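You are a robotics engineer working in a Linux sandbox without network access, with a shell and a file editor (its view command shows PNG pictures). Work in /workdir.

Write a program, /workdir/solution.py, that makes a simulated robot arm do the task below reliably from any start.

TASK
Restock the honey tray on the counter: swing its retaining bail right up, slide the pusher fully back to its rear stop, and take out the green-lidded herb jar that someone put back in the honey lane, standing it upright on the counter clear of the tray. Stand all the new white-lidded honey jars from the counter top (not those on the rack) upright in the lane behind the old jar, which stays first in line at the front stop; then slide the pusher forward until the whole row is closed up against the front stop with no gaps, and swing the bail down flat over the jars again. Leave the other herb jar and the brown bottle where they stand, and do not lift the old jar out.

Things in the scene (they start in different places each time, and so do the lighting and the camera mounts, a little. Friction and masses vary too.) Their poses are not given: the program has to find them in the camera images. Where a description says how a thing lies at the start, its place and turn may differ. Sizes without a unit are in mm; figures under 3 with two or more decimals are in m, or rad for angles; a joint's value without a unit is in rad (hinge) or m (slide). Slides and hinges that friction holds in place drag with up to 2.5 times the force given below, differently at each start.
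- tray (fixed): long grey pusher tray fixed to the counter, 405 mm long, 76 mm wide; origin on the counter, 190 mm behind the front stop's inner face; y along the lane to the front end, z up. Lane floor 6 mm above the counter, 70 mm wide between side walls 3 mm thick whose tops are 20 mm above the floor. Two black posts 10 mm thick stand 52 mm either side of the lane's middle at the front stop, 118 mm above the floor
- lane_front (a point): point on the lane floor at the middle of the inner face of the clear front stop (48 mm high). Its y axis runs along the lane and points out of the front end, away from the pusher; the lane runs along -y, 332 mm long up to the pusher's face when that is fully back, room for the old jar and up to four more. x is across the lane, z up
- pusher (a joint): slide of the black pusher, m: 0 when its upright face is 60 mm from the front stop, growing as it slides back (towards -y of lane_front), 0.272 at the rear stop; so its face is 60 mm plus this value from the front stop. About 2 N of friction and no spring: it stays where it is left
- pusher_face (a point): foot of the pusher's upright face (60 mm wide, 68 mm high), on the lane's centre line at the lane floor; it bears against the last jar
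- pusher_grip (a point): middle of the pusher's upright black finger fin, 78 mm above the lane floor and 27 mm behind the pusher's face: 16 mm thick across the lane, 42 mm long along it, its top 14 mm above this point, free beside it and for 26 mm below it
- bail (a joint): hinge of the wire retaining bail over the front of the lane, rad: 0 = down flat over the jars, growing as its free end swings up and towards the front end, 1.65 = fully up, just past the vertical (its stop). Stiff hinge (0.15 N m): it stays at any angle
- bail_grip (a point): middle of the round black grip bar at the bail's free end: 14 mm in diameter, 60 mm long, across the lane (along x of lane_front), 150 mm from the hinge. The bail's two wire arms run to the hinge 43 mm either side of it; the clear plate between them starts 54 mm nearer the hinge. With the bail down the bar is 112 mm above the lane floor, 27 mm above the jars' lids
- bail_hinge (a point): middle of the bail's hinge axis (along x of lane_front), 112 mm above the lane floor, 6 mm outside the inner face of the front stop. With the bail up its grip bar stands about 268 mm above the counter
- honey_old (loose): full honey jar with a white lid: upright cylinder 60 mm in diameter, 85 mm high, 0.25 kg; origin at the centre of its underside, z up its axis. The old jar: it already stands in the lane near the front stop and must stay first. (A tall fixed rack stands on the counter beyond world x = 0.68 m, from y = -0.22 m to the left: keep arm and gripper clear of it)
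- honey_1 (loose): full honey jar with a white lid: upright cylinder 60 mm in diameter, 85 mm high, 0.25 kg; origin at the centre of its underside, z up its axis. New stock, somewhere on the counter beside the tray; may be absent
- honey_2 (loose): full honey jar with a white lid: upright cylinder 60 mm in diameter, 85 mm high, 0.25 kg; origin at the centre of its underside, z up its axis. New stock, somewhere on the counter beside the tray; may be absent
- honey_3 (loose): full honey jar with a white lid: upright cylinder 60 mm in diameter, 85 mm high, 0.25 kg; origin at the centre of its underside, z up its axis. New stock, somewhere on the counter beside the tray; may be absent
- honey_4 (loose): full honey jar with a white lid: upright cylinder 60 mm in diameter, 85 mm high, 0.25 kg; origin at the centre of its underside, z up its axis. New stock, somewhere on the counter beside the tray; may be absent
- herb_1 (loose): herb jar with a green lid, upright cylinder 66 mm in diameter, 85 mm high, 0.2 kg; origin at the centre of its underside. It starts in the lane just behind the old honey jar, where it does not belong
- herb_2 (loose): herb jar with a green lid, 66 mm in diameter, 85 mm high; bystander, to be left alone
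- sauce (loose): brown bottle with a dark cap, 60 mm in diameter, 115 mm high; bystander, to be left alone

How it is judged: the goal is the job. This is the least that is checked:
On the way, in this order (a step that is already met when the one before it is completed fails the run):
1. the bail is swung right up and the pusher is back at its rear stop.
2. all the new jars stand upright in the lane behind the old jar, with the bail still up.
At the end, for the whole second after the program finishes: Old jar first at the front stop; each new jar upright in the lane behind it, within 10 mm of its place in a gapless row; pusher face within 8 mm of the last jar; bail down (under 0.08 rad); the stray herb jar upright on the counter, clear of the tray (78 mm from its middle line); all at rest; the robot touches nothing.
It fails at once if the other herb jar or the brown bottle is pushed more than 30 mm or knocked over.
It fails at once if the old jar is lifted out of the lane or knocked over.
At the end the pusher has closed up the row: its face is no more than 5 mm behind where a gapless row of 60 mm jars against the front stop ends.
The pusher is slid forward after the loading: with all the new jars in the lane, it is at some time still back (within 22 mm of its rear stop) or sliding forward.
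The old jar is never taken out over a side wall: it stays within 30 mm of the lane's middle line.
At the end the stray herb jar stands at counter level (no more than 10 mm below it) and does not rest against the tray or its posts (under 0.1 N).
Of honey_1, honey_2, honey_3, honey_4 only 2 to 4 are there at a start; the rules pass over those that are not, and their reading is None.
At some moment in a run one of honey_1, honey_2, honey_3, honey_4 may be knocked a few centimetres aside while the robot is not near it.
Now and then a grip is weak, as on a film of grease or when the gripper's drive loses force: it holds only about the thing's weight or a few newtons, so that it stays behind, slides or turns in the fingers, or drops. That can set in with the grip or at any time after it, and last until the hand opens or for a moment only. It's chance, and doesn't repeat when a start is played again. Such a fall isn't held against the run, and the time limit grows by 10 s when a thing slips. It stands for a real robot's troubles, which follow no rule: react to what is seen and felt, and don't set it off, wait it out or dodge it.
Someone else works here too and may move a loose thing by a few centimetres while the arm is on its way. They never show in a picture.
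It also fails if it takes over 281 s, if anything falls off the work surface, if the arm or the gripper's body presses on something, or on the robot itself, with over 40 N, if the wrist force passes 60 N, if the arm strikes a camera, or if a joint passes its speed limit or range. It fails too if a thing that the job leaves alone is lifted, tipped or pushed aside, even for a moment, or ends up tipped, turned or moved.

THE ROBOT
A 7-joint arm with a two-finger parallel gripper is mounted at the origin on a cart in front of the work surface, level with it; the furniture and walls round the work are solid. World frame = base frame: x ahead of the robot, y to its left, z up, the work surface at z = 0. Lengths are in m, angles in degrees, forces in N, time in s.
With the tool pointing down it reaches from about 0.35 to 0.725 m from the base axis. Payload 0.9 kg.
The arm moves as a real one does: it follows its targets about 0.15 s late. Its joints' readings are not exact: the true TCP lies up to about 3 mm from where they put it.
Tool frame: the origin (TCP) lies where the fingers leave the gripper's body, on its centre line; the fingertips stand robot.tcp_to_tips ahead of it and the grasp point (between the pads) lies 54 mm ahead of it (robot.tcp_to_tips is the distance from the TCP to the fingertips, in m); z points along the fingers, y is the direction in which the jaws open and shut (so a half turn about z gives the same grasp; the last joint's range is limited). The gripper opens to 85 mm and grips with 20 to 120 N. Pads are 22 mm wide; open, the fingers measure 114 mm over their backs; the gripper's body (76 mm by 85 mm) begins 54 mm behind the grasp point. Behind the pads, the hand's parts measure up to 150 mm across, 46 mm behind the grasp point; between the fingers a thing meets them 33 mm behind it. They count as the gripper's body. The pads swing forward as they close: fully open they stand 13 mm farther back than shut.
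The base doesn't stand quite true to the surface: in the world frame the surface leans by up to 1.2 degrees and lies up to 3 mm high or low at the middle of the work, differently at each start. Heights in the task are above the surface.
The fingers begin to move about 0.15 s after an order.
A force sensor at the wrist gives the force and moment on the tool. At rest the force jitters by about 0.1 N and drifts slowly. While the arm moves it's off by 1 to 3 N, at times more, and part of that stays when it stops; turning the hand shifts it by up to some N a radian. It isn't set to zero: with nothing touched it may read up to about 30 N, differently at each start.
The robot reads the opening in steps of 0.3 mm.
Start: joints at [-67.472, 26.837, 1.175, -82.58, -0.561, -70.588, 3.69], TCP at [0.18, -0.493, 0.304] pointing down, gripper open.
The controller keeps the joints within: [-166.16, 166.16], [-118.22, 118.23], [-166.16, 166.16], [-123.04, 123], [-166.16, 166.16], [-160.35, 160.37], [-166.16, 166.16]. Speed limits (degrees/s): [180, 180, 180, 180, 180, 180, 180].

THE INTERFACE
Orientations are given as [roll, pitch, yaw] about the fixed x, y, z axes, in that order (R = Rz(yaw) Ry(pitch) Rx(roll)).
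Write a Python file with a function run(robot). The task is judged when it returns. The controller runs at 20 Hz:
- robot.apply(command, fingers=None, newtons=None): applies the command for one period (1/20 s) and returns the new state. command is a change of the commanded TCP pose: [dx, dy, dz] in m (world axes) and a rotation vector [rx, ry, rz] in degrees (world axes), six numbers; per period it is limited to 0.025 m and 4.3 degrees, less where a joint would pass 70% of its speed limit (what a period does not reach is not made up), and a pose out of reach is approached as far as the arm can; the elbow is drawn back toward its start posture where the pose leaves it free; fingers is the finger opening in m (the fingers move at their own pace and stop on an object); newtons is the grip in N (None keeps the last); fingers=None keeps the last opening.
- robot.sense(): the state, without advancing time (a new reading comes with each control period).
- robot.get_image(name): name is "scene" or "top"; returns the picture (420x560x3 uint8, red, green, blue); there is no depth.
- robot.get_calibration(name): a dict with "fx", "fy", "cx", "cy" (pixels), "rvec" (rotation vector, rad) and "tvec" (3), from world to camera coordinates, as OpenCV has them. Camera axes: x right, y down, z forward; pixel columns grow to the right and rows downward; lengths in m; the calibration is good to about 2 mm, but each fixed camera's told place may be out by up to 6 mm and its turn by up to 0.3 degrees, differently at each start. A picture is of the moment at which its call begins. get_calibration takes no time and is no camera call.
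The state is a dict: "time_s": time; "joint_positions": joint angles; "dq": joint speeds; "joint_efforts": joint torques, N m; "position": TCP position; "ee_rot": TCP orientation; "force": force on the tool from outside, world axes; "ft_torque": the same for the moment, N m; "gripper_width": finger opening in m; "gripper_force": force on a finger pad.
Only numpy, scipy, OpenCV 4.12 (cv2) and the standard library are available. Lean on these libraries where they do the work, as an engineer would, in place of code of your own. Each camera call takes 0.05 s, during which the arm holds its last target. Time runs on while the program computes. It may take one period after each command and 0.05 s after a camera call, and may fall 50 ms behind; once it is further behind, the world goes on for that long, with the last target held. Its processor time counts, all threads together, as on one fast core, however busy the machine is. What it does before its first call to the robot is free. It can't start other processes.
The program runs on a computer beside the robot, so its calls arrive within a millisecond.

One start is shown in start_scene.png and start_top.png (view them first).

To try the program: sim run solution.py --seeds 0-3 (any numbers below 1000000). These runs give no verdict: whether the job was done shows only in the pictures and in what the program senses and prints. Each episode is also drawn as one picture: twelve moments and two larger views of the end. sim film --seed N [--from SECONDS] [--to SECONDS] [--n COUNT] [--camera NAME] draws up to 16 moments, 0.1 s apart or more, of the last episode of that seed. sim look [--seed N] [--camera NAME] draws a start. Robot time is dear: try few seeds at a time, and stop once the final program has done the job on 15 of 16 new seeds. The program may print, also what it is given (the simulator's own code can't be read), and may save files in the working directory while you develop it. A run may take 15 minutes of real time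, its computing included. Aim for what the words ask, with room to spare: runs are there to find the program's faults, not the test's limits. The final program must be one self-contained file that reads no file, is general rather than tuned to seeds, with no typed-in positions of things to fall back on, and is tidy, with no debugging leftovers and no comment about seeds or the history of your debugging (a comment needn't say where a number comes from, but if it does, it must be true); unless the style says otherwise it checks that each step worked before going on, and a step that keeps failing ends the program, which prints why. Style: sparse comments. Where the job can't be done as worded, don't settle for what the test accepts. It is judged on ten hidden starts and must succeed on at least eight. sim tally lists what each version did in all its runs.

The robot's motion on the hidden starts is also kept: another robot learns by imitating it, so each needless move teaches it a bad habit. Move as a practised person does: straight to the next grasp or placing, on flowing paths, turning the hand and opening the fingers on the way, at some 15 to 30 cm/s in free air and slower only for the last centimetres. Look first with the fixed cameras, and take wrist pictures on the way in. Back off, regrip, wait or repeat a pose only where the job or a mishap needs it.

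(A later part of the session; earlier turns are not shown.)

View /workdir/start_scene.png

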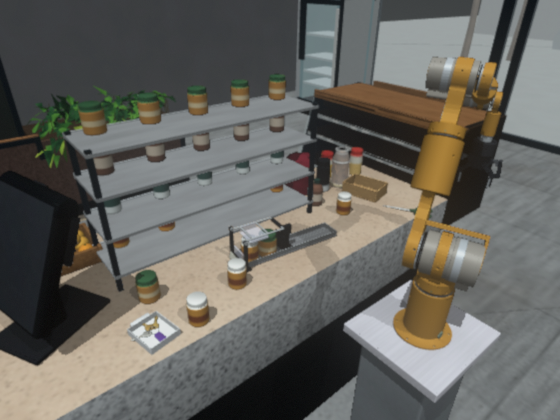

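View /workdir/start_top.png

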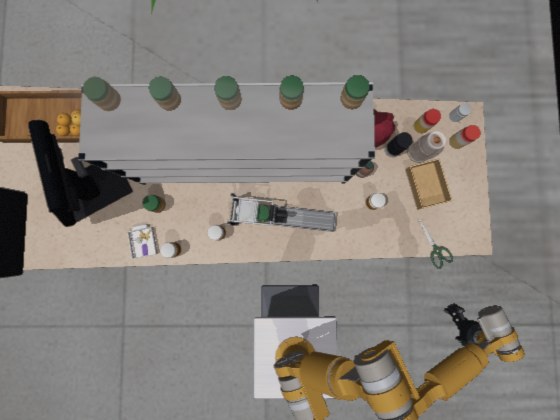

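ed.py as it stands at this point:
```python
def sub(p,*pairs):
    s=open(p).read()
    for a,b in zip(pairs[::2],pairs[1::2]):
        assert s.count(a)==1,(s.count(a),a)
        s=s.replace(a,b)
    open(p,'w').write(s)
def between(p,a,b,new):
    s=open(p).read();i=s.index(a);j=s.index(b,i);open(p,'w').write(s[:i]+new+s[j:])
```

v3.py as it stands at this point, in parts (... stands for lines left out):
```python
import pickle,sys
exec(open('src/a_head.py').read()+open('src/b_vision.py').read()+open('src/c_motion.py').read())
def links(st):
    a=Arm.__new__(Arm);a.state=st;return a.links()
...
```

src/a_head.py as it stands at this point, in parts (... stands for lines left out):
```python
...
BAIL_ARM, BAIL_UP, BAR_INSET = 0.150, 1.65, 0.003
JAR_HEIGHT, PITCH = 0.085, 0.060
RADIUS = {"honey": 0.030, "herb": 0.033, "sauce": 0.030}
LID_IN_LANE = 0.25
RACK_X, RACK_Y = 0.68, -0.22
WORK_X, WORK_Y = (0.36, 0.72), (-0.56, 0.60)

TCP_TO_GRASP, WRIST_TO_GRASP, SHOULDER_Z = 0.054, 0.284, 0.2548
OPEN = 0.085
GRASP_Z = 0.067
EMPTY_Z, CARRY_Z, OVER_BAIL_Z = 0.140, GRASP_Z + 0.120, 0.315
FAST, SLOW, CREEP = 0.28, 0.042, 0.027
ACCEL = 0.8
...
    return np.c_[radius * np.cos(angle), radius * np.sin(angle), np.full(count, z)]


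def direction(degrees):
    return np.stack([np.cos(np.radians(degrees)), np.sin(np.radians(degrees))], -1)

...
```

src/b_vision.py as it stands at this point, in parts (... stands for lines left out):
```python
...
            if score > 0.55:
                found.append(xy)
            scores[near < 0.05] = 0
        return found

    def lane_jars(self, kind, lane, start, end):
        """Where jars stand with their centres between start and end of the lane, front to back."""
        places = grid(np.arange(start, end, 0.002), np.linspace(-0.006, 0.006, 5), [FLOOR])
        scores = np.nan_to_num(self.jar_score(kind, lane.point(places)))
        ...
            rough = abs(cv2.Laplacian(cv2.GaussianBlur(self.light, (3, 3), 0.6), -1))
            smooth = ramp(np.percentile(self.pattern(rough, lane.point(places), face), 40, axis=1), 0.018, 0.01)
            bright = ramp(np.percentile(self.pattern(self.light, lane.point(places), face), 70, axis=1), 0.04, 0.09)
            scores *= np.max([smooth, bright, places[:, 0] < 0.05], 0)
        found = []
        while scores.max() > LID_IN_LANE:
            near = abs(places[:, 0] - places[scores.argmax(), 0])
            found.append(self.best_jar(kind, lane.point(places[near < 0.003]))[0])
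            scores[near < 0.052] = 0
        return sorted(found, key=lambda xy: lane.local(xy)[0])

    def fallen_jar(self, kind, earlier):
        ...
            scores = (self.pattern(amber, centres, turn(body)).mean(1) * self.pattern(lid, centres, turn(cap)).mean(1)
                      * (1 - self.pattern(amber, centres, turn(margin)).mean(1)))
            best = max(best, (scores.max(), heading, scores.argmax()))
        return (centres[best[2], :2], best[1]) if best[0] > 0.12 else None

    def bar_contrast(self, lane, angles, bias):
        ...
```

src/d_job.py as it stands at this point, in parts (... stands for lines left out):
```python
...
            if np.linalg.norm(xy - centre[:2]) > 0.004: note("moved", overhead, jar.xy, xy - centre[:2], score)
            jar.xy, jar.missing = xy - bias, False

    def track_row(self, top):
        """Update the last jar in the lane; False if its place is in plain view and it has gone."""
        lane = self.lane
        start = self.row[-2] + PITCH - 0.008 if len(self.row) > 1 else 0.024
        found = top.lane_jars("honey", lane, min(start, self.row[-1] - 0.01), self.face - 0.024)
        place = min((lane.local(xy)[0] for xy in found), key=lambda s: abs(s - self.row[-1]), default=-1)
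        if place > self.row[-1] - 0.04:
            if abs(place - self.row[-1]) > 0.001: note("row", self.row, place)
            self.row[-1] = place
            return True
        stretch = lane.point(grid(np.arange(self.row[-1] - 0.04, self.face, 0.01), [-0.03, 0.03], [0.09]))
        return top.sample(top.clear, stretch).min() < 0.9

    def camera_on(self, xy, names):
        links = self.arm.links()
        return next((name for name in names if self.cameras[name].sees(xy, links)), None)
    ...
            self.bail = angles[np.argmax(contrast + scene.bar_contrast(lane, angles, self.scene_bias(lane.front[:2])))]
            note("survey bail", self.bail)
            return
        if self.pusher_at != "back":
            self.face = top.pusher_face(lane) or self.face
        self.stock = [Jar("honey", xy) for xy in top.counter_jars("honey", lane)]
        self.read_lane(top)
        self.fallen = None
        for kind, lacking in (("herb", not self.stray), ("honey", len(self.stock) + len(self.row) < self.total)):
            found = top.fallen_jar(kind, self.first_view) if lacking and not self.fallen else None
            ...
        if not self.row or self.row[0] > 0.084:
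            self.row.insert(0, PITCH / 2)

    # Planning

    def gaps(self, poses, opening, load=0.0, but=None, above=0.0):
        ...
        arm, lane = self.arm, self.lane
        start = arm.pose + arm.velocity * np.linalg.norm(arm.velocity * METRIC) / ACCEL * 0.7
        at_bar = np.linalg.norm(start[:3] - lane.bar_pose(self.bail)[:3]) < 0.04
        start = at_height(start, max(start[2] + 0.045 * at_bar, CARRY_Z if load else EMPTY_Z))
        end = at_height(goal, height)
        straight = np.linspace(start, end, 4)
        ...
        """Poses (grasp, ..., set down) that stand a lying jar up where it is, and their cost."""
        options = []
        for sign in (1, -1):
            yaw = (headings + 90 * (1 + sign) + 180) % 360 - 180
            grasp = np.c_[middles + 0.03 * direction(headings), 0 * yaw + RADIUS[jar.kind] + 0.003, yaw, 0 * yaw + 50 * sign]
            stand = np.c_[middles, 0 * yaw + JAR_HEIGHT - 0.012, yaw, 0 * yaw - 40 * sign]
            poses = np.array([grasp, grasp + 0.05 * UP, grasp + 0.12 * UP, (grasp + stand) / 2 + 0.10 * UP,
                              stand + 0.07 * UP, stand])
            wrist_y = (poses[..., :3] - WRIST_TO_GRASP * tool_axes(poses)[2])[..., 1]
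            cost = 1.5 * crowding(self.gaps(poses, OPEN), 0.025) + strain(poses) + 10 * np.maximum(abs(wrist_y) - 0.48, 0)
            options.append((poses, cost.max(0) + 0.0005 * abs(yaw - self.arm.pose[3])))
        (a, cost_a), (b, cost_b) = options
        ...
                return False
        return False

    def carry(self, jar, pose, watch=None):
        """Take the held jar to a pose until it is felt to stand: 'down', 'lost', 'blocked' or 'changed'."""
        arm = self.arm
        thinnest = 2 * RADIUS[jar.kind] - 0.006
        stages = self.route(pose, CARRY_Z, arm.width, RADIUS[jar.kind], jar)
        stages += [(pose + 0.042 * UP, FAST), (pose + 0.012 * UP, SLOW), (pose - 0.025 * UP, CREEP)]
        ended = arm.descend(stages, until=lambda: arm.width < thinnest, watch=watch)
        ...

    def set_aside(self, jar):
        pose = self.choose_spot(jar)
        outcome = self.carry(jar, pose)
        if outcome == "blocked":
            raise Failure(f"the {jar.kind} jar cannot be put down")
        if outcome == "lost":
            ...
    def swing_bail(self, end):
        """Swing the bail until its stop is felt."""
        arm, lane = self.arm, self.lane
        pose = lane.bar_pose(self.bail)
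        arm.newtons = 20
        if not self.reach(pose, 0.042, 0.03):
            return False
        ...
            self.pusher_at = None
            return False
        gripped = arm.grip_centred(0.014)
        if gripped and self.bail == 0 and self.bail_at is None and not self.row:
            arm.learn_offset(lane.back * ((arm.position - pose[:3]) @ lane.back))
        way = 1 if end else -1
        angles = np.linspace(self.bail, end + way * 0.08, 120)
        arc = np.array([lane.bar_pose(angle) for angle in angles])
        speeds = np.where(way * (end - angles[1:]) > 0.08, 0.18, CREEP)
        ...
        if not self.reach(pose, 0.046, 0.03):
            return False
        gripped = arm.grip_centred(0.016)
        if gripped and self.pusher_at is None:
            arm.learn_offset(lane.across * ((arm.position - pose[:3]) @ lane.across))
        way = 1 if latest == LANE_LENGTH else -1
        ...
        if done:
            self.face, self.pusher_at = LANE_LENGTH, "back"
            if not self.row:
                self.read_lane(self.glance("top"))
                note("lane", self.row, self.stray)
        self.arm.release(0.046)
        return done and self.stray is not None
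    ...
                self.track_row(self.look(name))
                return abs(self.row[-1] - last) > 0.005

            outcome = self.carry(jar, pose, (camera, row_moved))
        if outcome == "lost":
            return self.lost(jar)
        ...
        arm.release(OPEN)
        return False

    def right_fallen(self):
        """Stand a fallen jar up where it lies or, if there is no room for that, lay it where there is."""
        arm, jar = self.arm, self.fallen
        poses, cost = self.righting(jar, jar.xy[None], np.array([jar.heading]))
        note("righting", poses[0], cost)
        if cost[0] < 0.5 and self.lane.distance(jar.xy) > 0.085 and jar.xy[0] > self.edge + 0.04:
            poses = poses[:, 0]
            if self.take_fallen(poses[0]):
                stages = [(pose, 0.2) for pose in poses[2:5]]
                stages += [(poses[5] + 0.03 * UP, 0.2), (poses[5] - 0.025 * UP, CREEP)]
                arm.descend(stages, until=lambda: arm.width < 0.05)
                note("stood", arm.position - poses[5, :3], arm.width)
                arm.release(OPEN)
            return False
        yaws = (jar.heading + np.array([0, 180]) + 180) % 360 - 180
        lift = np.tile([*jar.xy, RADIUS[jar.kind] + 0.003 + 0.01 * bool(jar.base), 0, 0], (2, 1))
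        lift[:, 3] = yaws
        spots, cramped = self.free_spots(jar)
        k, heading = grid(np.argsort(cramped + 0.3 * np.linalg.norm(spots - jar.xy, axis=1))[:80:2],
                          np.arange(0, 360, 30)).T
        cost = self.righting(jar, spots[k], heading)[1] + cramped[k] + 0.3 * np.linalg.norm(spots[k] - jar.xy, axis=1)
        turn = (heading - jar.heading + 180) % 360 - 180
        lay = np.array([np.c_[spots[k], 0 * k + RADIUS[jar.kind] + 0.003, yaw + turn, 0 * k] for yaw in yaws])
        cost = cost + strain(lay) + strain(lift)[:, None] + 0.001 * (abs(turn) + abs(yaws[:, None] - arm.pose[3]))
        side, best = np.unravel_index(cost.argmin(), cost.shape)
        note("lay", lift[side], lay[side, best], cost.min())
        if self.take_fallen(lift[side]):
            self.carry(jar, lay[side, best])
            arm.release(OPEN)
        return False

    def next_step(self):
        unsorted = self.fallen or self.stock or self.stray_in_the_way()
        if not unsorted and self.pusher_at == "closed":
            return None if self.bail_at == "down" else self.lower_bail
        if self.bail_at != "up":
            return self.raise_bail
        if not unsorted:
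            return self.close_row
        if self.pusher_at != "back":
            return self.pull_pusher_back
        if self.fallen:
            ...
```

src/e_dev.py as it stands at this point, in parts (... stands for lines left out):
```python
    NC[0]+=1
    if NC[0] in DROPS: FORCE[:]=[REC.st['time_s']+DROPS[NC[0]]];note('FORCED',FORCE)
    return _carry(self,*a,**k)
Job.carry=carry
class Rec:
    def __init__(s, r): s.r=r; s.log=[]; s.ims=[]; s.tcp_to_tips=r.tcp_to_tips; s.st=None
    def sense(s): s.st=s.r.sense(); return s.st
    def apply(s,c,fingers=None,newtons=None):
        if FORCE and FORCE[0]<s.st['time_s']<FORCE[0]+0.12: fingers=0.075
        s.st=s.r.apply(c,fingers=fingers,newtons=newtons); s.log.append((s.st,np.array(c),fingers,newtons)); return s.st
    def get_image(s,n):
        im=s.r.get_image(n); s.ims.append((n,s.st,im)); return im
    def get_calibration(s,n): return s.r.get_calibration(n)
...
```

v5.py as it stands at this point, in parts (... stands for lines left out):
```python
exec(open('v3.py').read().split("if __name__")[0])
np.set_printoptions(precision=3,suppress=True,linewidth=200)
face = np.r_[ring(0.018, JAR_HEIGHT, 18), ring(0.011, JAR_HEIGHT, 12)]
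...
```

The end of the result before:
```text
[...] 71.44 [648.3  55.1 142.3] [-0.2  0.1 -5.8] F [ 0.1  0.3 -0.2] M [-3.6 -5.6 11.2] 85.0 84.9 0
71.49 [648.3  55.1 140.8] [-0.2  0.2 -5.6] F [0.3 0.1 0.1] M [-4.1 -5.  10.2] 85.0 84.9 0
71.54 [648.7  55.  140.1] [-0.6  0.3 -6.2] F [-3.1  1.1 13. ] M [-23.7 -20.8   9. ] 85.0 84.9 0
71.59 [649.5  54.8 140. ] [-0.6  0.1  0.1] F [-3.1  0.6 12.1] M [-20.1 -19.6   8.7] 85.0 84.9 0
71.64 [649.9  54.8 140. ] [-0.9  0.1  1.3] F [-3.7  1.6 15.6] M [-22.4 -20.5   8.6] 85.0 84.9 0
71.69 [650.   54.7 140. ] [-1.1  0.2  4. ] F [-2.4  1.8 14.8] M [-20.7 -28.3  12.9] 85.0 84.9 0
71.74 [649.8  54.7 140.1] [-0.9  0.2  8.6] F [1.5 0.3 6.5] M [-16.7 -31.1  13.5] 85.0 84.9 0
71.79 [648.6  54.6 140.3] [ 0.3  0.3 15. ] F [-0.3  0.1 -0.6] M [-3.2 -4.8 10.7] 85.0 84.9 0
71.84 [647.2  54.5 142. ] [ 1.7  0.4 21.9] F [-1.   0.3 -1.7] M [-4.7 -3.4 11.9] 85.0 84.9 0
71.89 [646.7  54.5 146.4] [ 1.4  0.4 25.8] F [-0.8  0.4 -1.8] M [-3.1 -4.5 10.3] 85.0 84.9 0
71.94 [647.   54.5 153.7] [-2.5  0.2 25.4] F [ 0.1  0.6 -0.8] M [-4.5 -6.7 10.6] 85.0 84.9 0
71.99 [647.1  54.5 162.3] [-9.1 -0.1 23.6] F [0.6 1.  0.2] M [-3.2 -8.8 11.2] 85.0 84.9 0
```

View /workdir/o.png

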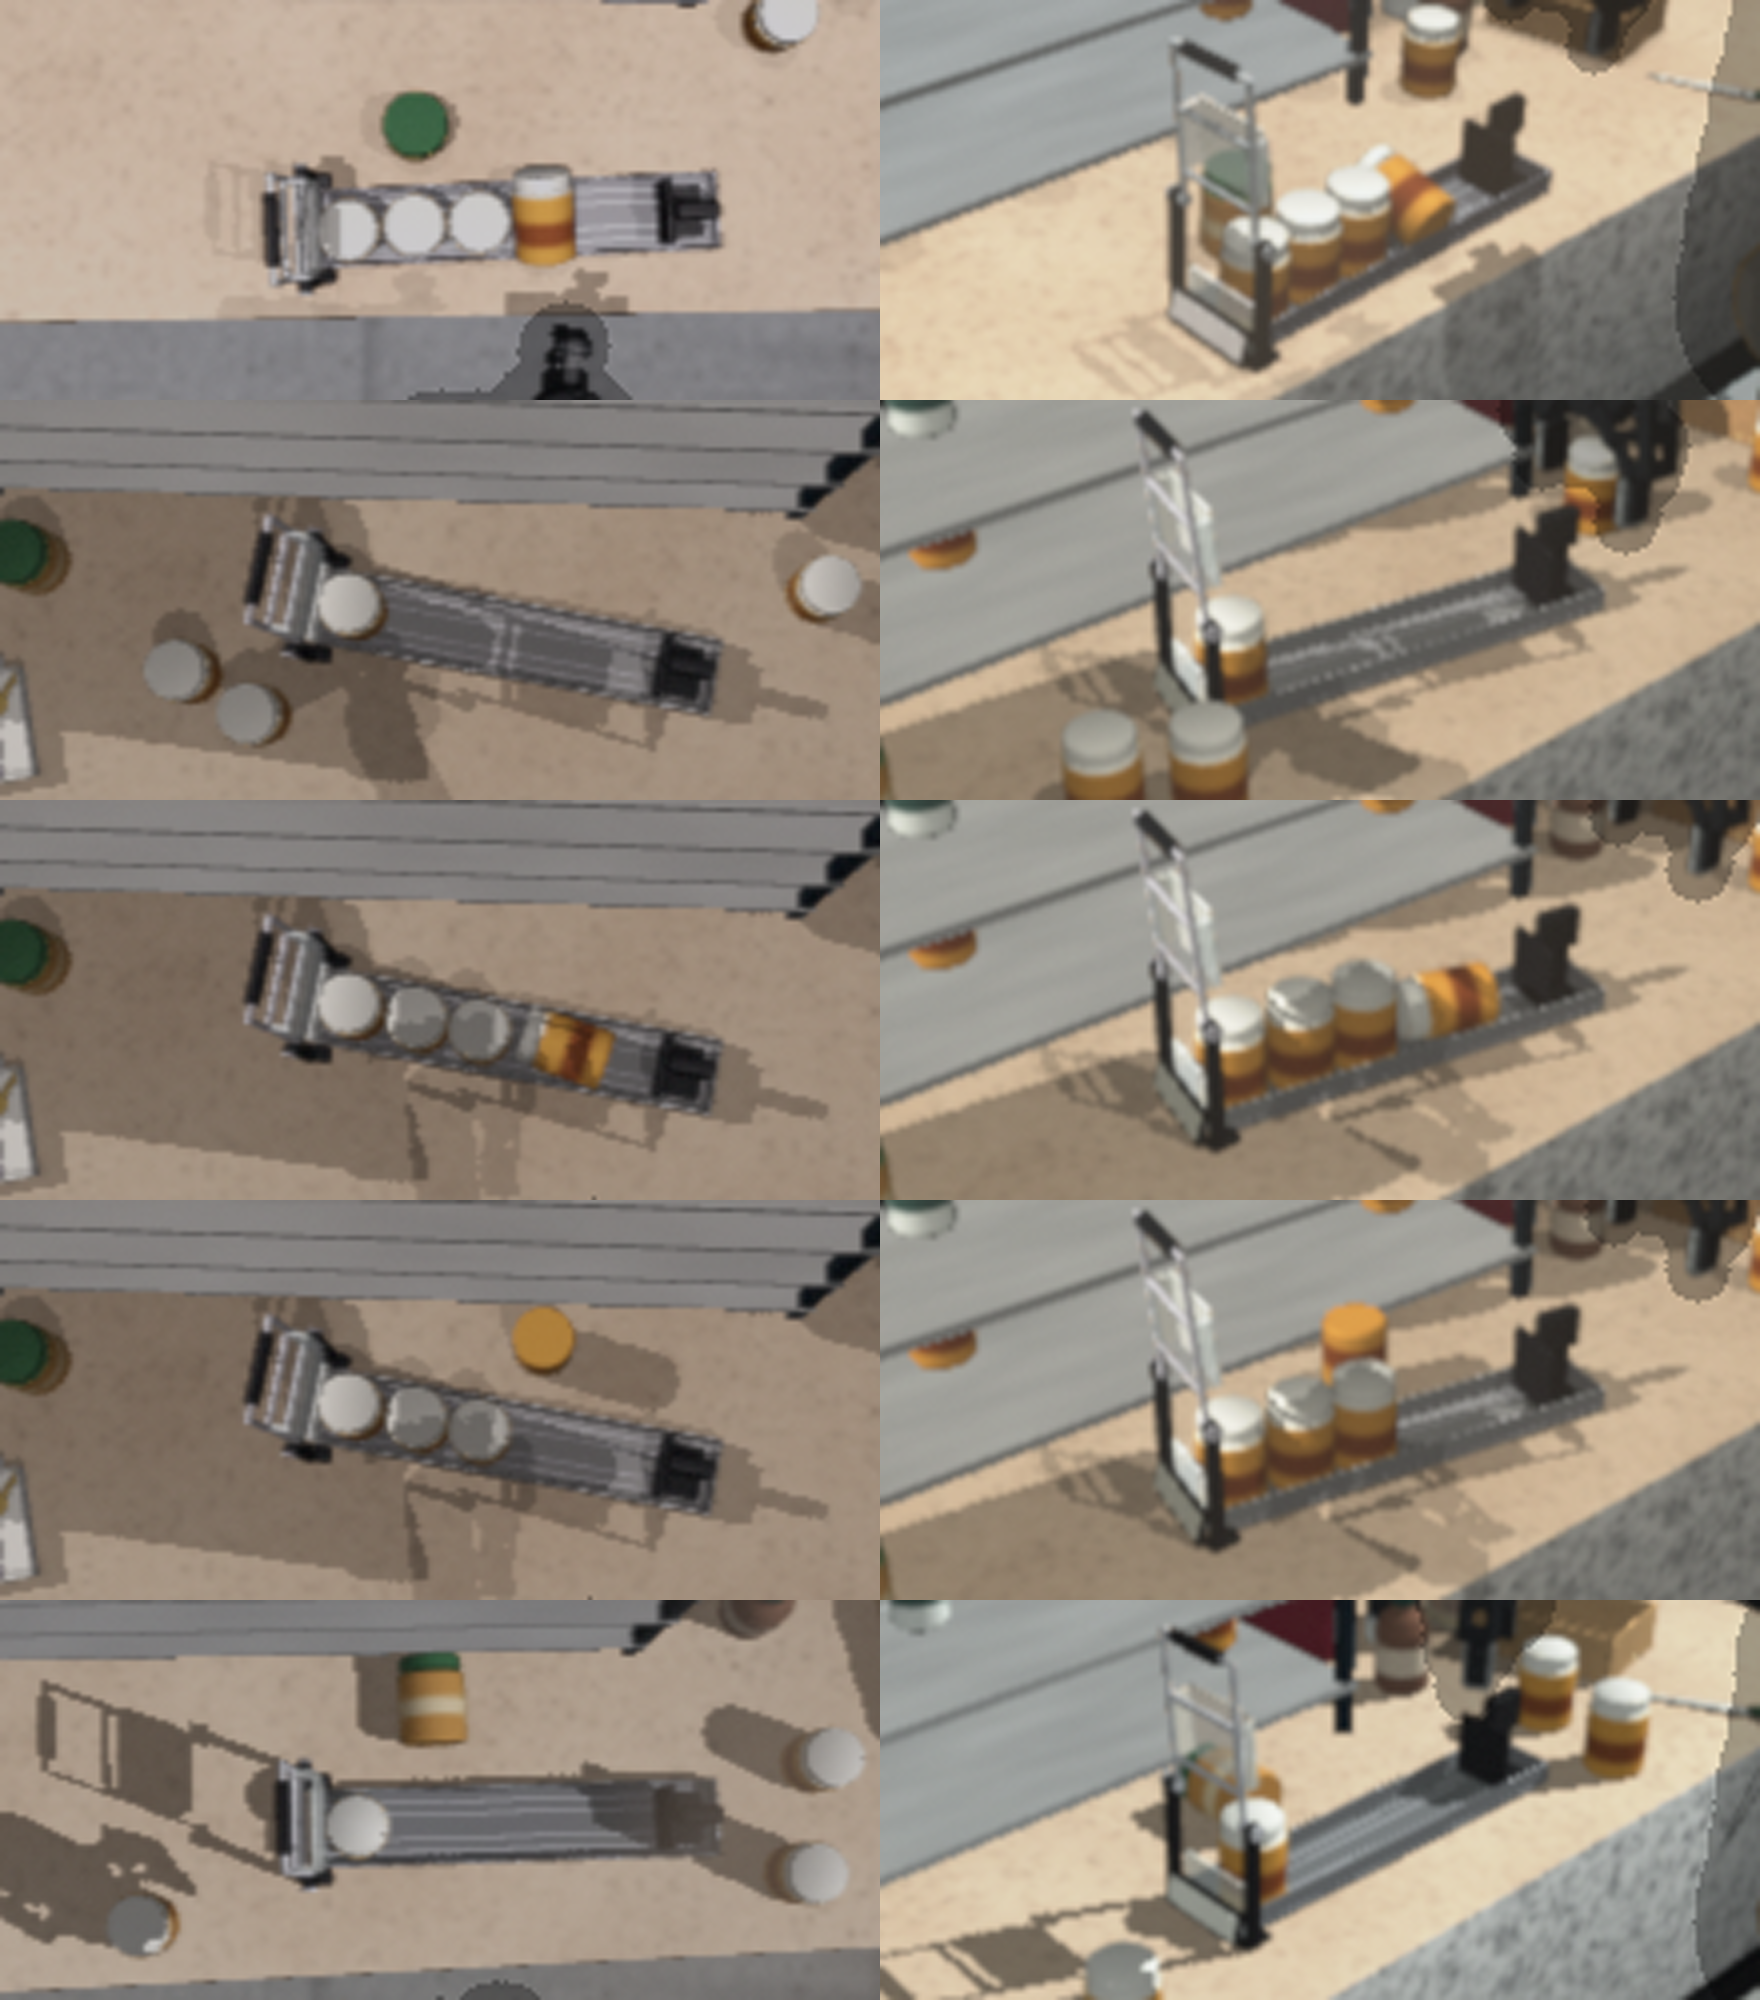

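```bash
cd /workdir; python3 - <<'E'
from ed import *
sub('src/a_head.py','LID_IN_LANE = 0.25\n','','EMPTY_Z, CARRY_Z, OVER_BAIL_Z = 0.140, GRASP_Z + 0.120, 0.315','EMPTY_Z, OVER_WALL_Z, OVER_JARS_Z, OVER_BAIL_Z = 0.140, GRASP_Z + 0.06, GRASP_Z + 0.12, 0.315')
p='src/b_vision.py'
sub(p,'"""Where jars stand with their centres between start and end of the lane, front to back."""','"""Likely jars with their centres between start and end of the lane: (xy, score), best first."""',
'scores *= np.max([smooth, bright, places[:, 0] < 0.05], 0)','scores *= 0.5 + 0.5 * np.maximum(smooth, bright)',
'scores.max() > LID_IN_LANE','scores.max() > 0.14',
'found.append(self.best_jar(kind, lane.point(places[near < 0.003]))[0])','found.append((self.best_jar(kind, lane.point(places[near < 0.003]))[0], scores.max()))',
'return sorted(found, key=lambda xy: lane.local(xy)[0])','return found',
'best[0] > 0.12','best[0] > 0.2')
p='src/d_job.py'
between(p,'    def track_row','    def camera_on','''    def track_row(self, top):
        """Update the last jar in the lane; False if its place is in plain view and it has gone."""
        lane, last = self.lane, self.row[-1]
        start = max(last - 0.03, 0.024)
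        found = [(lane.local(xy)[0], score) for xy, score in top.lane_jars("honey", lane, start, self.face - 0.024)]
        if np.isnan(top.best_jar("honey", lane.point([[last, 0, FLOOR]]))[1]):
            return True
        if found:
            self.row[-1] = max(found, key=lambda peak: peak[1] + 0.15 * (abs(peak[0] - last) < 0.012))[0]
            note("row", last, np.array(found).ravel())
        return bool(found)

''')
between(p,'        self.read_lane(top)\n        self.fallen','    # Planning','''        self.find_stray(top)
        peaks = top.lane_jars("honey", lane, 0.024, self.face - 0.024)
        count, expected = max(len(self.row), 1), self.total - len(self.stock)
        self.fallen = None
        for kind, lacking in (("honey", count < expected), ("herb", not self.stray)):
            found = lacking and top.fallen_jar(kind, self.first_view)
            if found and not self.fallen:
                self.fallen = Jar(kind, found[0], FLOOR * (lane.distance(found[0]) < 0.05), found[1])
        if not self.fallen or self.fallen.kind == "herb":
            count = max(count, sum(score > 0.25 for _, score in peaks))
        self.row = sorted(lane.local(xy)[0] for xy, _ in peaks[:min(count, expected)]) or self.row
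        note("survey", self.face, self.row, np.array([j.xy for j in self.stock]).ravel(), self.stray, self.fallen, [p[1] for p in peaks])

    def find_stray(self, top):
        lane = self.lane
        herbs = [Jar("herb", xy, FLOOR) for xy, score in top.lane_jars("herb", lane, 0.08, self.face - 0.024)
                 if score > 0.45]
        herbs = herbs or [Jar("herb", xy) for xy in top.counter_jars("herb", lane)
                          if all(np.linalg.norm(xy - other.xy) > 0.055 for other in self.bystanders)]
        self.stray = herbs[0] if herbs else None

''')
sub(p,'''                self.read_lane(self.glance("top"))
''','''                top = self.glance("top")
                self.find_stray(top)
                old = top.lane_jars("honey", self.lane, 0.026, 0.06)
                self.row = [self.lane.local(old[0][0])[0] if old else PITCH / 2]
''',
'CARRY_Z if load else EMPTY_Z','height if load else EMPTY_Z',
'def carry(self, jar, pose, watch=None):','def carry(self, jar, pose, height=OVER_JARS_Z, watch=None):',
'self.route(pose, CARRY_Z,','self.route(pose, height,',
'self.carry(jar, pose, (camera, row_moved))','self.carry(jar, pose, watch=(camera, row_moved))',
'''        outcome = self.carry(jar, pose)
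''','''        low = np.linspace(at_height(self.arm.pose, OVER_WALL_Z), at_height(pose, OVER_WALL_Z), 10)[1:]
        gaps = self.gaps(low, self.arm.width, RADIUS[jar.kind], jar)
        clear = gaps[0] > 0.003 and gaps[4:].min() > 0.02
        note("aside", pose, gaps)
        outcome = self.carry(jar, pose, OVER_WALL_Z if clear else OVER_JARS_Z)
''',
'''        pose = lane.bar_pose(self.bail)
        arm.newtons = 20''','''        # The bar rolls towards the fingertips as it turns, so it is gripped deeper where there is room.
        pose = lane.bar_pose(self.bail) - 0.005 * np.sin(self.bail) * UP
        arm.newtons = 20''',
'self.bail == 0 and self.bail_at is None and not self.row:','self.bail_at is None and self.bail < 0.1:',
'if gripped and self.pusher_at is None:','if gripped:',
'end + way * 0.08, 120','end + way * 0.1, 120',
'abs(wrist_y) - 0.48','abs(wrist_y) - 0.54',
'if self.pusher_at != "back":\n            return self.pull','if self.pusher_at != "back" and self.stock:\n            return self.pull')
between(p,'    def right_fallen','    def next_step','''    def right_fallen(self):
        """Stand a fallen jar up where it lies or, if there is no room for that, move it to where there is."""
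        arm, jar = self.arm, self.fallen
        poses, cost = self.righting(jar, jar.xy[None], np.array([jar.heading]))
        note("righting", poses[0], cost)
        if cost[0] > 0.8 or self.lane.distance(jar.xy) < 0.085 or jar.xy[0] < self.edge + 0.04:
            self.shift_fallen(jar)
        elif self.take_fallen(poses[0, 0]):
            *way, stand = poses[2:, 0]
            stages = [(pose, 0.2) for pose in way] + [(stand + 0.03 * UP, 0.2), (stand - 0.025 * UP, CREEP)]
            arm.descend(stages, until=lambda: arm.width < 0.05)
            arm.release(OPEN)
        self.survey()
        return True

    def shift_fallen(self, jar):
        arm, z = self.arm, RADIUS[jar.kind] + 0.003
        yaws = wrapped(jar.heading + np.array([0, 180]))
        grasps = grid(jar.xy[:1], jar.xy[1:], [z + 0.01 * bool(jar.base)], yaws, [0, -15, 15, -30, 30])
        gaps = self.gaps(grasps + np.array([0, 0.04, 0.08, 0.12])[:, None, None] * UP, OPEN, but=jar).min(0)
        grasp = grasps[np.argmin(crowding(gaps, 0.025) + strain(grasps) + 0.005 * abs(grasps[:, 4])
                                 + 0.0005 * abs(grasps[:, 3] - arm.pose[3]) + 9 * (gaps < -0.004))]
        if gaps.max() < -0.004:
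            raise Failure(f"a {jar.kind} jar has fallen where the hand cannot get at it")
        spots, cramped = self.free_spots(jar)
        k, turn = grid(np.arange(0, len(spots), 1 + len(spots) // 100), np.arange(-180, 180, 30)).T
        lay = np.c_[spots[k], np.full(len(k), z), grasp[3] + turn, np.full(len(k), grasp[4])]
        cost = 3 * self.righting(jar, spots[k], jar.heading + turn)[1] + cramped[k] + strain(lay)
        cost += crowding(self.gaps(lay, OPEN), 0.025) + 0.3 * np.linalg.norm((lay - grasp) * METRIC, axis=1)
        note("lay", grasp, lay[cost.argmin()], cost.min())
        if self.take_fallen(grasp):
            self.carry(jar, lay[cost.argmin()])
            arm.release(OPEN)

''')
sub(p,'(headings + 90 * (1 + sign) + 180) % 360 - 180','wrapped(headings + 90 * (1 + sign))')
sub('src/a_head.py','def direction(','''def wrapped(degrees):
    return (degrees + 180) % 360 - 180


def direction(''')
sub('src/e_dev.py',"Job.carry=carry","""Job.carry=carry
SLIPS={};NG=[0];WEAK=[]
_gc=Arm.grip_centred
def gc(self,t):
    r=_gc(self,t);NG[0]+=1
    if NG[0] in SLIPS: a,b=SLIPS[NG[0]];WEAK[:]=[REC.st['time_s']+a,REC.st['time_s']+b];note('WEAK',WEAK)
    return r
Arm.grip_centred=gc""","        s.st=s.r.apply(","        if WEAK and WEAK[0]<s.st['time_s']<WEAK[1] and fingers==0: fingers=0.018\n        s.st=s.r.apply(")
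E
cat > v5.py <<'E'
exec(open('v3.py').read().split("if __name__")[0])
np.set_printoptions(precision=3,suppress=True,linewidth=200)
for n,T in(('53908',(21.8,45.1)),('40893',(13.2,37.7)),('94678',(13.3,44.8,)),('60734',(12.6,20.6,)),('10309',(19.5,41.3,68.6)),('28293',(42.8,)),('64347',(19.6,78))):
    view,lane=load(n)
    for t in T:
        v=view('top',t);J=v.lane_jars('honey',lane,.024,.308)
        print(n,t,np.array([(lane.local(x)[0],s) for x,s in J]).ravel(),v.fallen_jar('honey',view('top',0)),v.fallen_jar('herb',view('top',0)))
E
python3 v5.py | sed 's/np.float..//g;s/, dtype=float32//g'
cat src/[a-e]_*.py > dev.py; sed 's/DROPS={}/DROPS={1:0.25,3:0.8,5:0.5}/; s/SLIPS={}/SLIPS={1:(0.1,0.5),3:(0.3,0.7),5:(0,0.8),6:(0.9,1.5)}/' dev.py > drop.py;  time sim run drop.py --seeds 24-26 2>&1 | grep -v ' route \| grasp '
```

```text
53908 21.8 [0.036 0.559] None None
53908 45.1 [0.035 0.538 0.222 0.502 0.096 0.471 0.159 0.448] None None
40893 13.2 [0.037 0.726 0.16  0.151] None None
40893 37.7 [0.098 0.767 0.037 0.729 0.159 0.6  ] None None
94678 13.3 [0.027 0.511] None None
94678 44.8 [0.095 0.869 0.222 0.861 0.16  0.82  0.027 0.507] None None
60734 12.6 [0.032 0.794] None None
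60734 20.6 [0.033 0.778] None None
10309 19.5 [0.029 0.855 0.302 0.168 0.091 0.141] None None
10309 41.3 [0.029 0.846 0.094 0.42  0.156 0.366 0.304 0.218] (array([0.536, 0.03 ]), 72) None
10309 68.6 [0.029 0.847 0.094 0.421 0.156 0.356 0.3   0.141] (array([0.65 , 0.052]), 0) None
28293 42.8 [0.155 0.739 0.093 0.714 0.032 0.668] (array([ 0.458, -0.052]), 4) None
64347 19.6 [0.038 0.686] None (array([ 0.628, -0.004]), 4)
64347 78 [0.093 0.936 0.162 0.796 0.032 0.599] None (array([0.456, 0.372]), 100)
seed 24: ran (129.39 s, 0.59 s of it while the program computed)
  peaks (forces smoothed over 0.04 s; joint_speed as a share of its limit): {'wrist_N': 34.3, 'joint_speed': 0.39}; upsets: ['honey_3 was moved 35 mm at 15.9 s', 'honey_3 knocked at 30.7 s']
  printed:
    0.05 STEP ('raise_bail', 2)
    4.65 WEAK [4.75 5.15]
    5.40 bail False 0.5664 [ 0.484  -1.4923 -1.064 ] 0.0048 [ 0.0001 -0.0109  0.    ]
    7.00 survey bail 0.05
    7.00 STEP ('raise_bail', 2)
    11.70 bail True 1.6303 [  3.56   -10.5706   5.1335] 0.0131 [ 0.0001 -0.0109  0.    ]
    11.95 STEP ('pull_pusher_back', 2)
    15.55 WEAK [15.85 16.25]
    16.50 pusher False 0.276 [ 0.9932 -0.4506 -0.3936] 0.0048 [ 0.003  -0.0109  0.    ]
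    18.40 survey 0.199 [0.0347] [ 0.4669 -0.2993  0.4523  0.2698] Jar(kind='herb', xy=array([0.4513, 0.0643]), base=0.006, heading=0.0, missing=False) None [0.7495 0.1897]
    18.40 STEP ('pull_pusher_back', 2)
    22.95 pusher True 0.3302 [-3.2283 16.0542  3.4873] 0.0155 [ 0.0027 -0.0109  0.    ]
    23.20 STEP ('remove_stray', 2)
    26.10 picked 0.0655 [-0.0205  0.5103 13.4206] True
    26.10 aside [ 0.585   0.07    0.067  30.6666  0.    ] [0.0129 0.0166 0.0228 0.031  0.0403 0.0478 0.0584 0.0588 0.0484]
    26.10 FORCED [26.35]
    26.80 carry False [-0.1078 -0.005   0.0587] [ 0.3024 -0.7365  0.1102] 0.0549
    The herb jar slipped out of the fingers.
    28.70 survey 0.332 [0.0347] [ 0.4669 -0.2993  0.4523  0.2697] Jar(kind='herb', xy=array([0.4528, 0.061 ]), base=0.006, heading=0.0, missing=False) None [0.7531]
    28.70 STEP ('remove_stray', 2)
    31.05 moved True [ 0.4669 -0.2992] [ 0.0128 -0.0575] 0.8881
    31.35 picked 0.0655 [-1.4463 -0.6773 16.1806] True
    31.35 aside [ 0.585   0.055   0.067  30.6666  0.    ] [0.0176 0.0225 0.0295 0.0382 0.0465 0.054  0.0644 0.0586 0.0484]
    34.15 carry True [ 0.0006 -0.0003  0.0028] [-5.1572  0.2717 25.1711] 0.0655
    34.35 STEP ('load_jar', 2)
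    37.50 row 0.0347 [0.0347 0.7516]
    37.85 picked 0.0597 [0.1019 0.5919 8.8147] True
    37.85 FORCED [38.65]
    38.60 row 0.0347 [0.0347 0.7512]
    39.00 row 0.0347 [0.0348 0.7505]
    39.15 carry False [0.1242 0.1507 0.1152] [-1.1715  0.2647  0.3915] 0.0466
    The honey jar slipped out of the fingers.
    40.90 survey 0.332 [0.0347] [ 0.4797 -0.3562] Jar(kind='herb', xy=array([0.5857, 0.054 ]), base=0.0, heading=0.0, missing=False) Jar(kind='honey', xy=array([0.546, 0.274]), base=np.float64(0.0), heading=156, missing=False) [0.7514]
    40.90 STEP ('right_fallen', 1)
    40.90 righting [[  0.5186   0.2862   0.033  -24.      50.    ]] [24.5409]
    40.90 lay [  0.546   0.274   0.033 156.     15.   ] [  0.42    0.415   0.033 156.     15.   ] 0.217
    46.08 fallen grip 0.059 [-0.     -0.0001  0.0008]
    49.48 carry True [-0.     -0.0002  0.0015] [-1.7085 -2.4347 22.3614] 0.059
    51.93 survey 0.332 [0.0347] [ 0.4796 -0.3561] Jar(kind='herb', xy=array([0.5857, 0.0539]), base=0.0, heading=0.0, missing=False) Jar(kind='honey', xy=array([0.416, 0.41 ]), base=np.float64(0.0), heading=156, missing=False) [0.7535]
    51.93 STEP ('right_fallen', 1)
    51.93 righting [[  0.3886   0.4222   0.033  156.     -50.    ]] [0.0155]
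    56.53 fallen grip 0.0586 [0.0002 0.     0.0011]
    62.43 survey 0.332 [0.0347] [ 0.4797 -0.3562  0.4148  0.4088] Jar(kind='herb', xy=array([0.5858, 0.054 ]), base=0.0, heading=0.0, missing=False) None [0.7535]
    62.43 STEP ('load_jar', 2)
    65.23 row 0.0347 [0.0347 0.7472]
    65.58 picked 0.0597 [-0.0254 -0.2042 10.7244] True
    65.58 FORCED [66.0833]
    66.58 carry False [0.0054 0.2926 0.1118] [ 0.3199 -0.3476 -1.0522] 0.0466
    The honey jar slipped out of the fingers.
    68.53 survey 0.332 [0.0347] [ 0.4797 -0.3562] Jar(kind='herb', xy=array([0.5857, 0.054 ]), base=0.0, heading=0.0, missing=False) Jar(kind='honey', xy=array([0.462, 0.49 ]), base=np.float64(0.0), heading=64, missing=False) [0.7522]
    68.53 STEP ('right_fallen', 1)
    68.53 righting [[  0.4752   0.517    0.033   64.     -50.    ]] [7.7454]
    68.53 lay [ 0.462  0.49   0.033 64.     0.   ] [  0.45    0.415   0.033 154.      0.   ] 0.2282
    73.23 fallen grip 0.0593 [0.0004 0.     0.001 ]
    77.18 carry True [-0.0003 -0.0004 -0.0004] [-3.9988 -1.4862 19.7682] 0.0593
    79.68 survey 0.332 [0.0347] [ 0.4797 -0.3562] Jar(kind='herb', xy=array([0.5857, 0.054 ]), base=0.0, heading=0.0, missing=False) Jar(kind='honey', xy=array([0.444, 0.408]), base=np.float64(0.0), heading=156, missing=False) [0.7531]
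    79.68 STEP ('right_fallen', 1)
    79.68 righting [[  0.4166   0.4202   0.033  156.     -50.    ]] [0.0155]
    84.39 fallen grip 0.059 [0.0002 0.     0.0011]
    90.34 survey 0.332 [0.0347] [ 0.4797 -0.3562  0.4436  0.4068] Jar(kind='herb', xy=array([0.5857, 0.054 ]), base=0.0, heading=0.0, missing=False) None [0.7492]
    90.34 STEP ('load_jar', 2)
    93.19 row 0.0347 [0.0347 0.7498]
    93.54 picked 0.0597 [-0.5891  1.0202 11.7032] True
    94.84 row 0.0347 [0.0348 0.757 ]
    97.84 carry True [ 0.0005 -0.0006 -0.0047] [-7.6146  1.538  38.1796] 0.0597
    98.04 STEP ('load_jar', 1)
    101.34 row 0.1066 [0.1063 0.473 ]
    101.69 picked 0.0593 [-0.8529  1.0461 12.3579] True
    102.94 row 0.1063 [0.1063 0.4752 0.2983 0.1562]
    103.34 row 0.1063 [0.1063 0.4753]
    105.19 carry True [ 0.0001 -0.0003  0.0061] [-6.0267  3.6648 33.0747] 0.0593
    105.39 STEP ('close_row', 0)
    108.04 WEAK [108.0417 108.8417]
    109.09 pusher False 0.2064 [-0.7578  0.648   2.2321] 0.0048 [ 0.0013 -0.0109  0.    ]
    110.89 survey 0.3212 [0.0348 0.1065 0.1802] [] Jar(kind='herb', xy=array([0.5858, 0.054 ]), base=0.0, heading=0.0, missing=False) None [0.7463 0.522  0.4739]
    110.89 STEP ('close_row', 0)
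    113.64 WEAK [114.5417 115.1417]
    116.24 pusher False 0.1682 [  5.7756 -19.1214  -7.0536] 0.0155 [ 0.0013 -0.0109  0.    ]
    118.04 survey 0.1789 [0.0309 0.0903 0.1527] [] Jar(kind='herb', xy=array([0.5859, 0.054 ]), base=0.0, heading=0.0, missing=False) None [0.6811 0.6724 0.6048]
    118.04 STEP ('close_row', 0)
    121.19 pusher True 0.1784 [  4.3359 -26.5864  -8.6788] 0.0155 [ 0.0029 -0.0109  0.    ]
    121.44 STEP ('lower_bail', 0)
    124.49 sound [0.6705 0.6984] 0.1783 Jar(kind='herb', xy=array([0.5858, 0.054 ]), base=0.0, heading=0.0, missing=False)
    127.14 bail True 0.007 [-3.3898  4.6049 11.6793] 0.0135 [ 0.0029 -0.0109  0.    ]
    The tray is restocked.
    rec/48262.pkl 60 pictures
seed 25: ran (131.62 s, 0.87 s of it while the program computed)
  peaks (forces smoothed over 0.04 s; joint_speed as a share of its limit): {'wrist_N': 37.62, 'joint_speed': 0.4}
  printed:
    0.05 STEP ('raise_bail', 2)
    4.08 WEAK [4.175 4.575]
    5.28 bail False 1.0294 [ -6.482  -21.9305  28.0912] 0.0097 [0.0002 0.0035 0.    ]
    6.88 survey bail 1.0333
    6.88 STEP ('raise_bail', 2)
    10.68 bail True 1.6563 [-3.0563 -8.928   3.9737] 0.0131 [0.0002 0.0035 0.    ]
    10.93 STEP ('pull_pusher_back', 2)
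    14.57 WEAK [14.875 15.275]
    15.53 pusher False 0.2624 [ 0.7387 -0.31    0.7869] 0.0048 [0.0025 0.0034 0.    ]
    17.57 survey 0.1836 [0.0354] [ 0.4463  0.1995  0.5517 -0.268 ] Jar(kind='herb', xy=array([ 0.4439, -0.0955]), base=0.006, heading=0.0, missing=False) None [0.3276]
    17.57 STEP ('pull_pusher_back', 2)
    22.18 pusher True 0.3253 [ 2.3114 17.5053  4.4977] 0.0159 [0.0026 0.0034 0.    ]
    22.43 STEP ('remove_stray', 2)
    25.27 picked 0.0655 [ 1.9349  1.6771 13.9466] True
    25.27 aside [ 0.57   -0.11    0.067  86.8071  0.    ] [0.0098 0.0146 0.0214 0.0299 0.0397 0.0503 0.0617 0.0547 0.0407]
    25.27 FORCED [25.525]
    25.98 carry False [-0.0801  0.0098  0.0602] [ 1.3237 -0.3713 -0.2928] 0.0549
    The herb jar slipped out of the fingers.
    28.02 survey 0.332 [0.0352] [ 0.4465  0.1994  0.5519 -0.268 ] None Jar(kind='herb', xy=array([ 0.596, -0.102]), base=np.float64(0.0), heading=356, missing=False) [0.2849]
    28.02 STEP ('right_fallen', 2)
    28.02 righting [[  0.6259  -0.1041   0.036   -4.     -50.    ]] [141.2597]
    28.02 lay [ 0.596 -0.102  0.036 -4.     0.   ] [ 0.57  -0.125  0.036 86.     0.   ] 0.1678
    32.99 fallen grip 0.0649 [ 0.0005 -0.0005  0.0006]
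    36.84 carry True [ 0.     -0.0002  0.0011] [-3.2401  2.1799 22.5129] 0.0649
    39.14 survey 0.332 [0.0352] [ 0.4465  0.1994  0.5519 -0.268 ] None Jar(kind='herb', xy=array([ 0.56 , -0.122]), base=np.float64(0.0), heading=84, missing=False) [0.2846]
    39.14 STEP ('right_fallen', 2)
    39.14 righting [[  0.5631  -0.0922   0.036   84.     -50.    ]] [0.1498]
    43.90 fallen grip 0.0649 [ 0.0004 -0.0003  0.001 ]
    49.90 survey 0.332 [0.0353] [ 0.4466  0.1994  0.5519 -0.2679] Jar(kind='herb', xy=array([ 0.5617, -0.1185]), base=0.0, heading=0.0, missing=False) None [0.2851]
    49.90 STEP ('load_jar', 2)
    52.80 row 0.0353 [0.0353 0.2512]
    53.15 picked 0.0597 [-0.8724 -0.5063  5.045 ] True
    53.15 FORCED [53.95]
    54.25 row 0.0353 [0.0353 0.2893]
    54.45 carry False [0.0985 0.1911 0.1161] [-0.588   0.4295 -0.0164] 0.0473
    The honey jar slipped out of the fingers.
    56.45 survey 0.332 [0.0352] [ 0.5518 -0.2683] Jar(kind='herb', xy=array([ 0.5618, -0.1184]), base=0.0, heading=0.0, missing=False) Jar(kind='honey', xy=array([0.456, 0.116]), base=np.float64(0.0), heading=156, missing=False) [0.2887]
    56.45 STEP ('right_fallen', 1)
    56.45 righting [[  0.4286   0.1282   0.033  -24.      50.    ]] [3.6127]
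    56.45 lay [  0.456   0.116   0.033 156.    -15.   ] [  0.57    0.16    0.033  96.    -15.   ] 0.0946
    61.12 fallen grip 0.059 [ 0.0006 -0.0001  0.001 ]
    64.77 carry True [ 0.0011 -0.0006 -0.001 ] [-2.1853  1.0219 16.6849] 0.059
    67.12 survey 0.332 [0.0352] [ 0.5517 -0.268 ] Jar(kind='herb', xy=array([ 0.5619, -0.1186]), base=0.0, heading=0.0, missing=False) Jar(kind='honey', xy=array([0.56, 0.16]), base=np.float64(0.0), heading=92, missing=False) [0.2664]
    67.12 STEP ('right_fallen', 1)
    67.12 righting [[  0.559   0.19    0.033  92.    -50.   ]] [0.002]
    71.67 fallen grip 0.059 [ 0.0005 -0.0001  0.0011]
    77.92 survey 0.332 [0.0353] [ 0.5517 -0.268   0.5615  0.1654] Jar(kind='herb', xy=array([ 0.5619, -0.1185]), base=0.0, heading=0.0, missing=False) None [0.2639]
    77.92 STEP ('load_jar', 2)
    80.62 row 0.0353 [0.0356 0.2889]
    80.97 picked 0.0597 [ 1.5106  1.1441 10.3353] True
    80.97 FORCED [81.4667]
    81.97 carry False [0.1302 0.2011 0.1124] [ 0.7247 -0.3293 -0.6782] 0.0466
    The honey jar slipped out of the fingers.
    83.92 survey 0.332 [0.0353] [ 0.5517 -0.2683] Jar(kind='herb', xy=array([ 0.5619, -0.1185]), base=0.0, heading=0.0, missing=False) Jar(kind='honey', xy=array([0.492, 0.186]), base=np.float64(0.0), heading=144, missing=False) [0.29]
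    83.92 STEP ('right_fallen', 1)
    83.92 righting [[  0.4677   0.2036   0.033  -36.      50.    ]] [2.4973]
    83.92 lay [  0.492   0.186   0.033 144.      0.   ] [ 0.57   0.16   0.033 84.     0.   ] 0.0862
    88.58 fallen grip 0.0586 [-0.0002 -0.0003  0.0007]
    92.13 carry True [ 0.0006 -0.0001 -0.0003] [-3.8128  0.659  18.9624] 0.0586
    94.48 survey 0.332 [0.0353] [ 0.5517 -0.268 ] Jar(kind='herb', xy=array([ 0.5619, -0.1186]), base=0.0, heading=0.0, missing=False) Jar(kind='honey', xy=array([0.566, 0.16 ]), base=np.float64(0.0), heading=84, missing=False) [0.2688]
    94.48 STEP ('right_fallen', 1)
    94.48 righting [[  0.5691   0.1898   0.033   84.     -50.    ]] [0.0479]
    99.17 fallen grip 0.0586 [ 0.0005 -0.0002  0.0011]
    105.42 survey 0.332 [0.0354] [ 0.5517 -0.268   0.567   0.1645] Jar(kind='herb', xy=array([ 0.562 , -0.1186]), base=0.0, heading=0.0, missing=False) None [0.2702]
    105.42 STEP ('load_jar', 2)
    108.12 row 0.0354 [0.0354 0.2555]
    108.47 picked 0.0597 [ 1.0367  1.2746 10.7534] True
    109.52 row 0.0354 [0.0353 0.4408]
    112.07 carry True [ 0.0001 -0.0012  0.0041] [-4.1047  3.4336 33.8645] 0.0593
    112.27 STEP ('load_jar', 1)
    115.07 picked 0.0597 [ 0.9357  0.6516 12.3618] True
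    115.87 row 0.1078 [0.1067 0.8628]
    118.02 carry True [ 0.0003 -0.0003  0.0018] [-4.3745  5.4663 35.2376] 0.0597
    118.22 STEP ('close_row', 0)
    120.87 WEAK [120.8667 121.6667]
    123.42 pusher True 0.1711 [  2.5856 -24.2271  -8.1867] 0.0159 [0.0028 0.0033 0.    ]
    123.67 STEP ('lower_bail', 0)
    126.72 sound [   nan 0.9515] 0.1766 Jar(kind='herb', xy=array([ 0.562 , -0.1185]), base=0.0, heading=0.0, missing=False)
    127.32 WEAK [128.2167 128.8167]
    129.37 bail True 0.0041 [-7.3967  6.7539 29.926 ] 0.0131 [0.0028 0.0033 0.    ]
    The tray is restocked.
    rec/93169.pkl 52 pictures
seed 26: ran (31.06 s, 0.41 s of it while the program computed)
  peaks (forces smoothed over 0.04 s; joint_speed as a share of its limit): {'wrist_N': 31.31, 'joint_speed': 0.37}
  printed:
    0.05 STEP ('raise_bail', 2)
    4.78 WEAK [4.875 5.275]
    6.22 bail False 1.3241 [ -8.8709 -10.6755  25.7566] 0.0097 [ 0.0005 -0.0058  0.    ]
    8.28 survey bail 1.3833
    8.28 STEP ('raise_bail', 2)
    12.12 bail True 1.6585 [  2.4346 -10.146    3.2321] 0.0131 [ 0.0005 -0.0058  0.    ]
    12.38 STEP ('pull_pusher_back', 2)
    16.07 WEAK [16.375 16.775]
    17.02 pusher False 0.2851 [ 0.7229 -0.3268  1.1012] 0.0048 [ 0.005  -0.0054  0.    ]
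    19.23 survey 0.2039 [0.0356] [ 0.4685 -0.2338  0.454   0.4066] Jar(kind='herb', xy=array([0.5522, 0.0701]), base=0.006, heading=0.0, missing=False) None [0.8483 0.197 ]
    19.23 STEP ('pull_pusher_back', 2)
    24.12 pusher True 0.3313 [-1.4506 15.2767  8.3439] 0.0155 [ 0.0054 -0.0054  0.    ]
    24.38 STEP ('remove_stray', 2)
    27.23 picked 0.0655 [ 0.4516  0.7804 13.5302] True
    27.23 aside [ 0.435  -0.005   0.067  94.4977  0.    ] [0.0204 0.0308 0.0424 0.0549 0.0681 0.0817 0.0956 0.1098 0.1242]
    27.23 FORCED [27.475]
    27.93 carry False [0.078  0.0516 0.0598] [-0.837  -0.5638 -0.0744] 0.0549
    The herb jar slipped out of the fingers.
    29.48 survey 0.332 [0.0357] [ 0.4684 -0.2338  0.454   0.4067] None Jar(kind='herb', xy=array([0.556, 0.06 ]), base=np.float64(0.006), heading=352, missing=False) [0.8513]
    29.48 STEP ('right_fallen', 2)
    29.48 righting [[  0.5857   0.0558   0.036   -8.     -50.    ]] [91.3117]
    Stopped: a herb jar has fallen where the hand cannot get at it.
    rec/89903.pkl 14 pictures
seed 24 drawn, picture: /workdir/pics/film_36_24.png
seed 25 drawn, picture: /workdir/pics/film_36_25.png
seed 26 drawn, picture: /workdir/pics/film_36_26.png
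3 run

real	7m16.822s
user	0m0.042s
sys	0m0.019s
```

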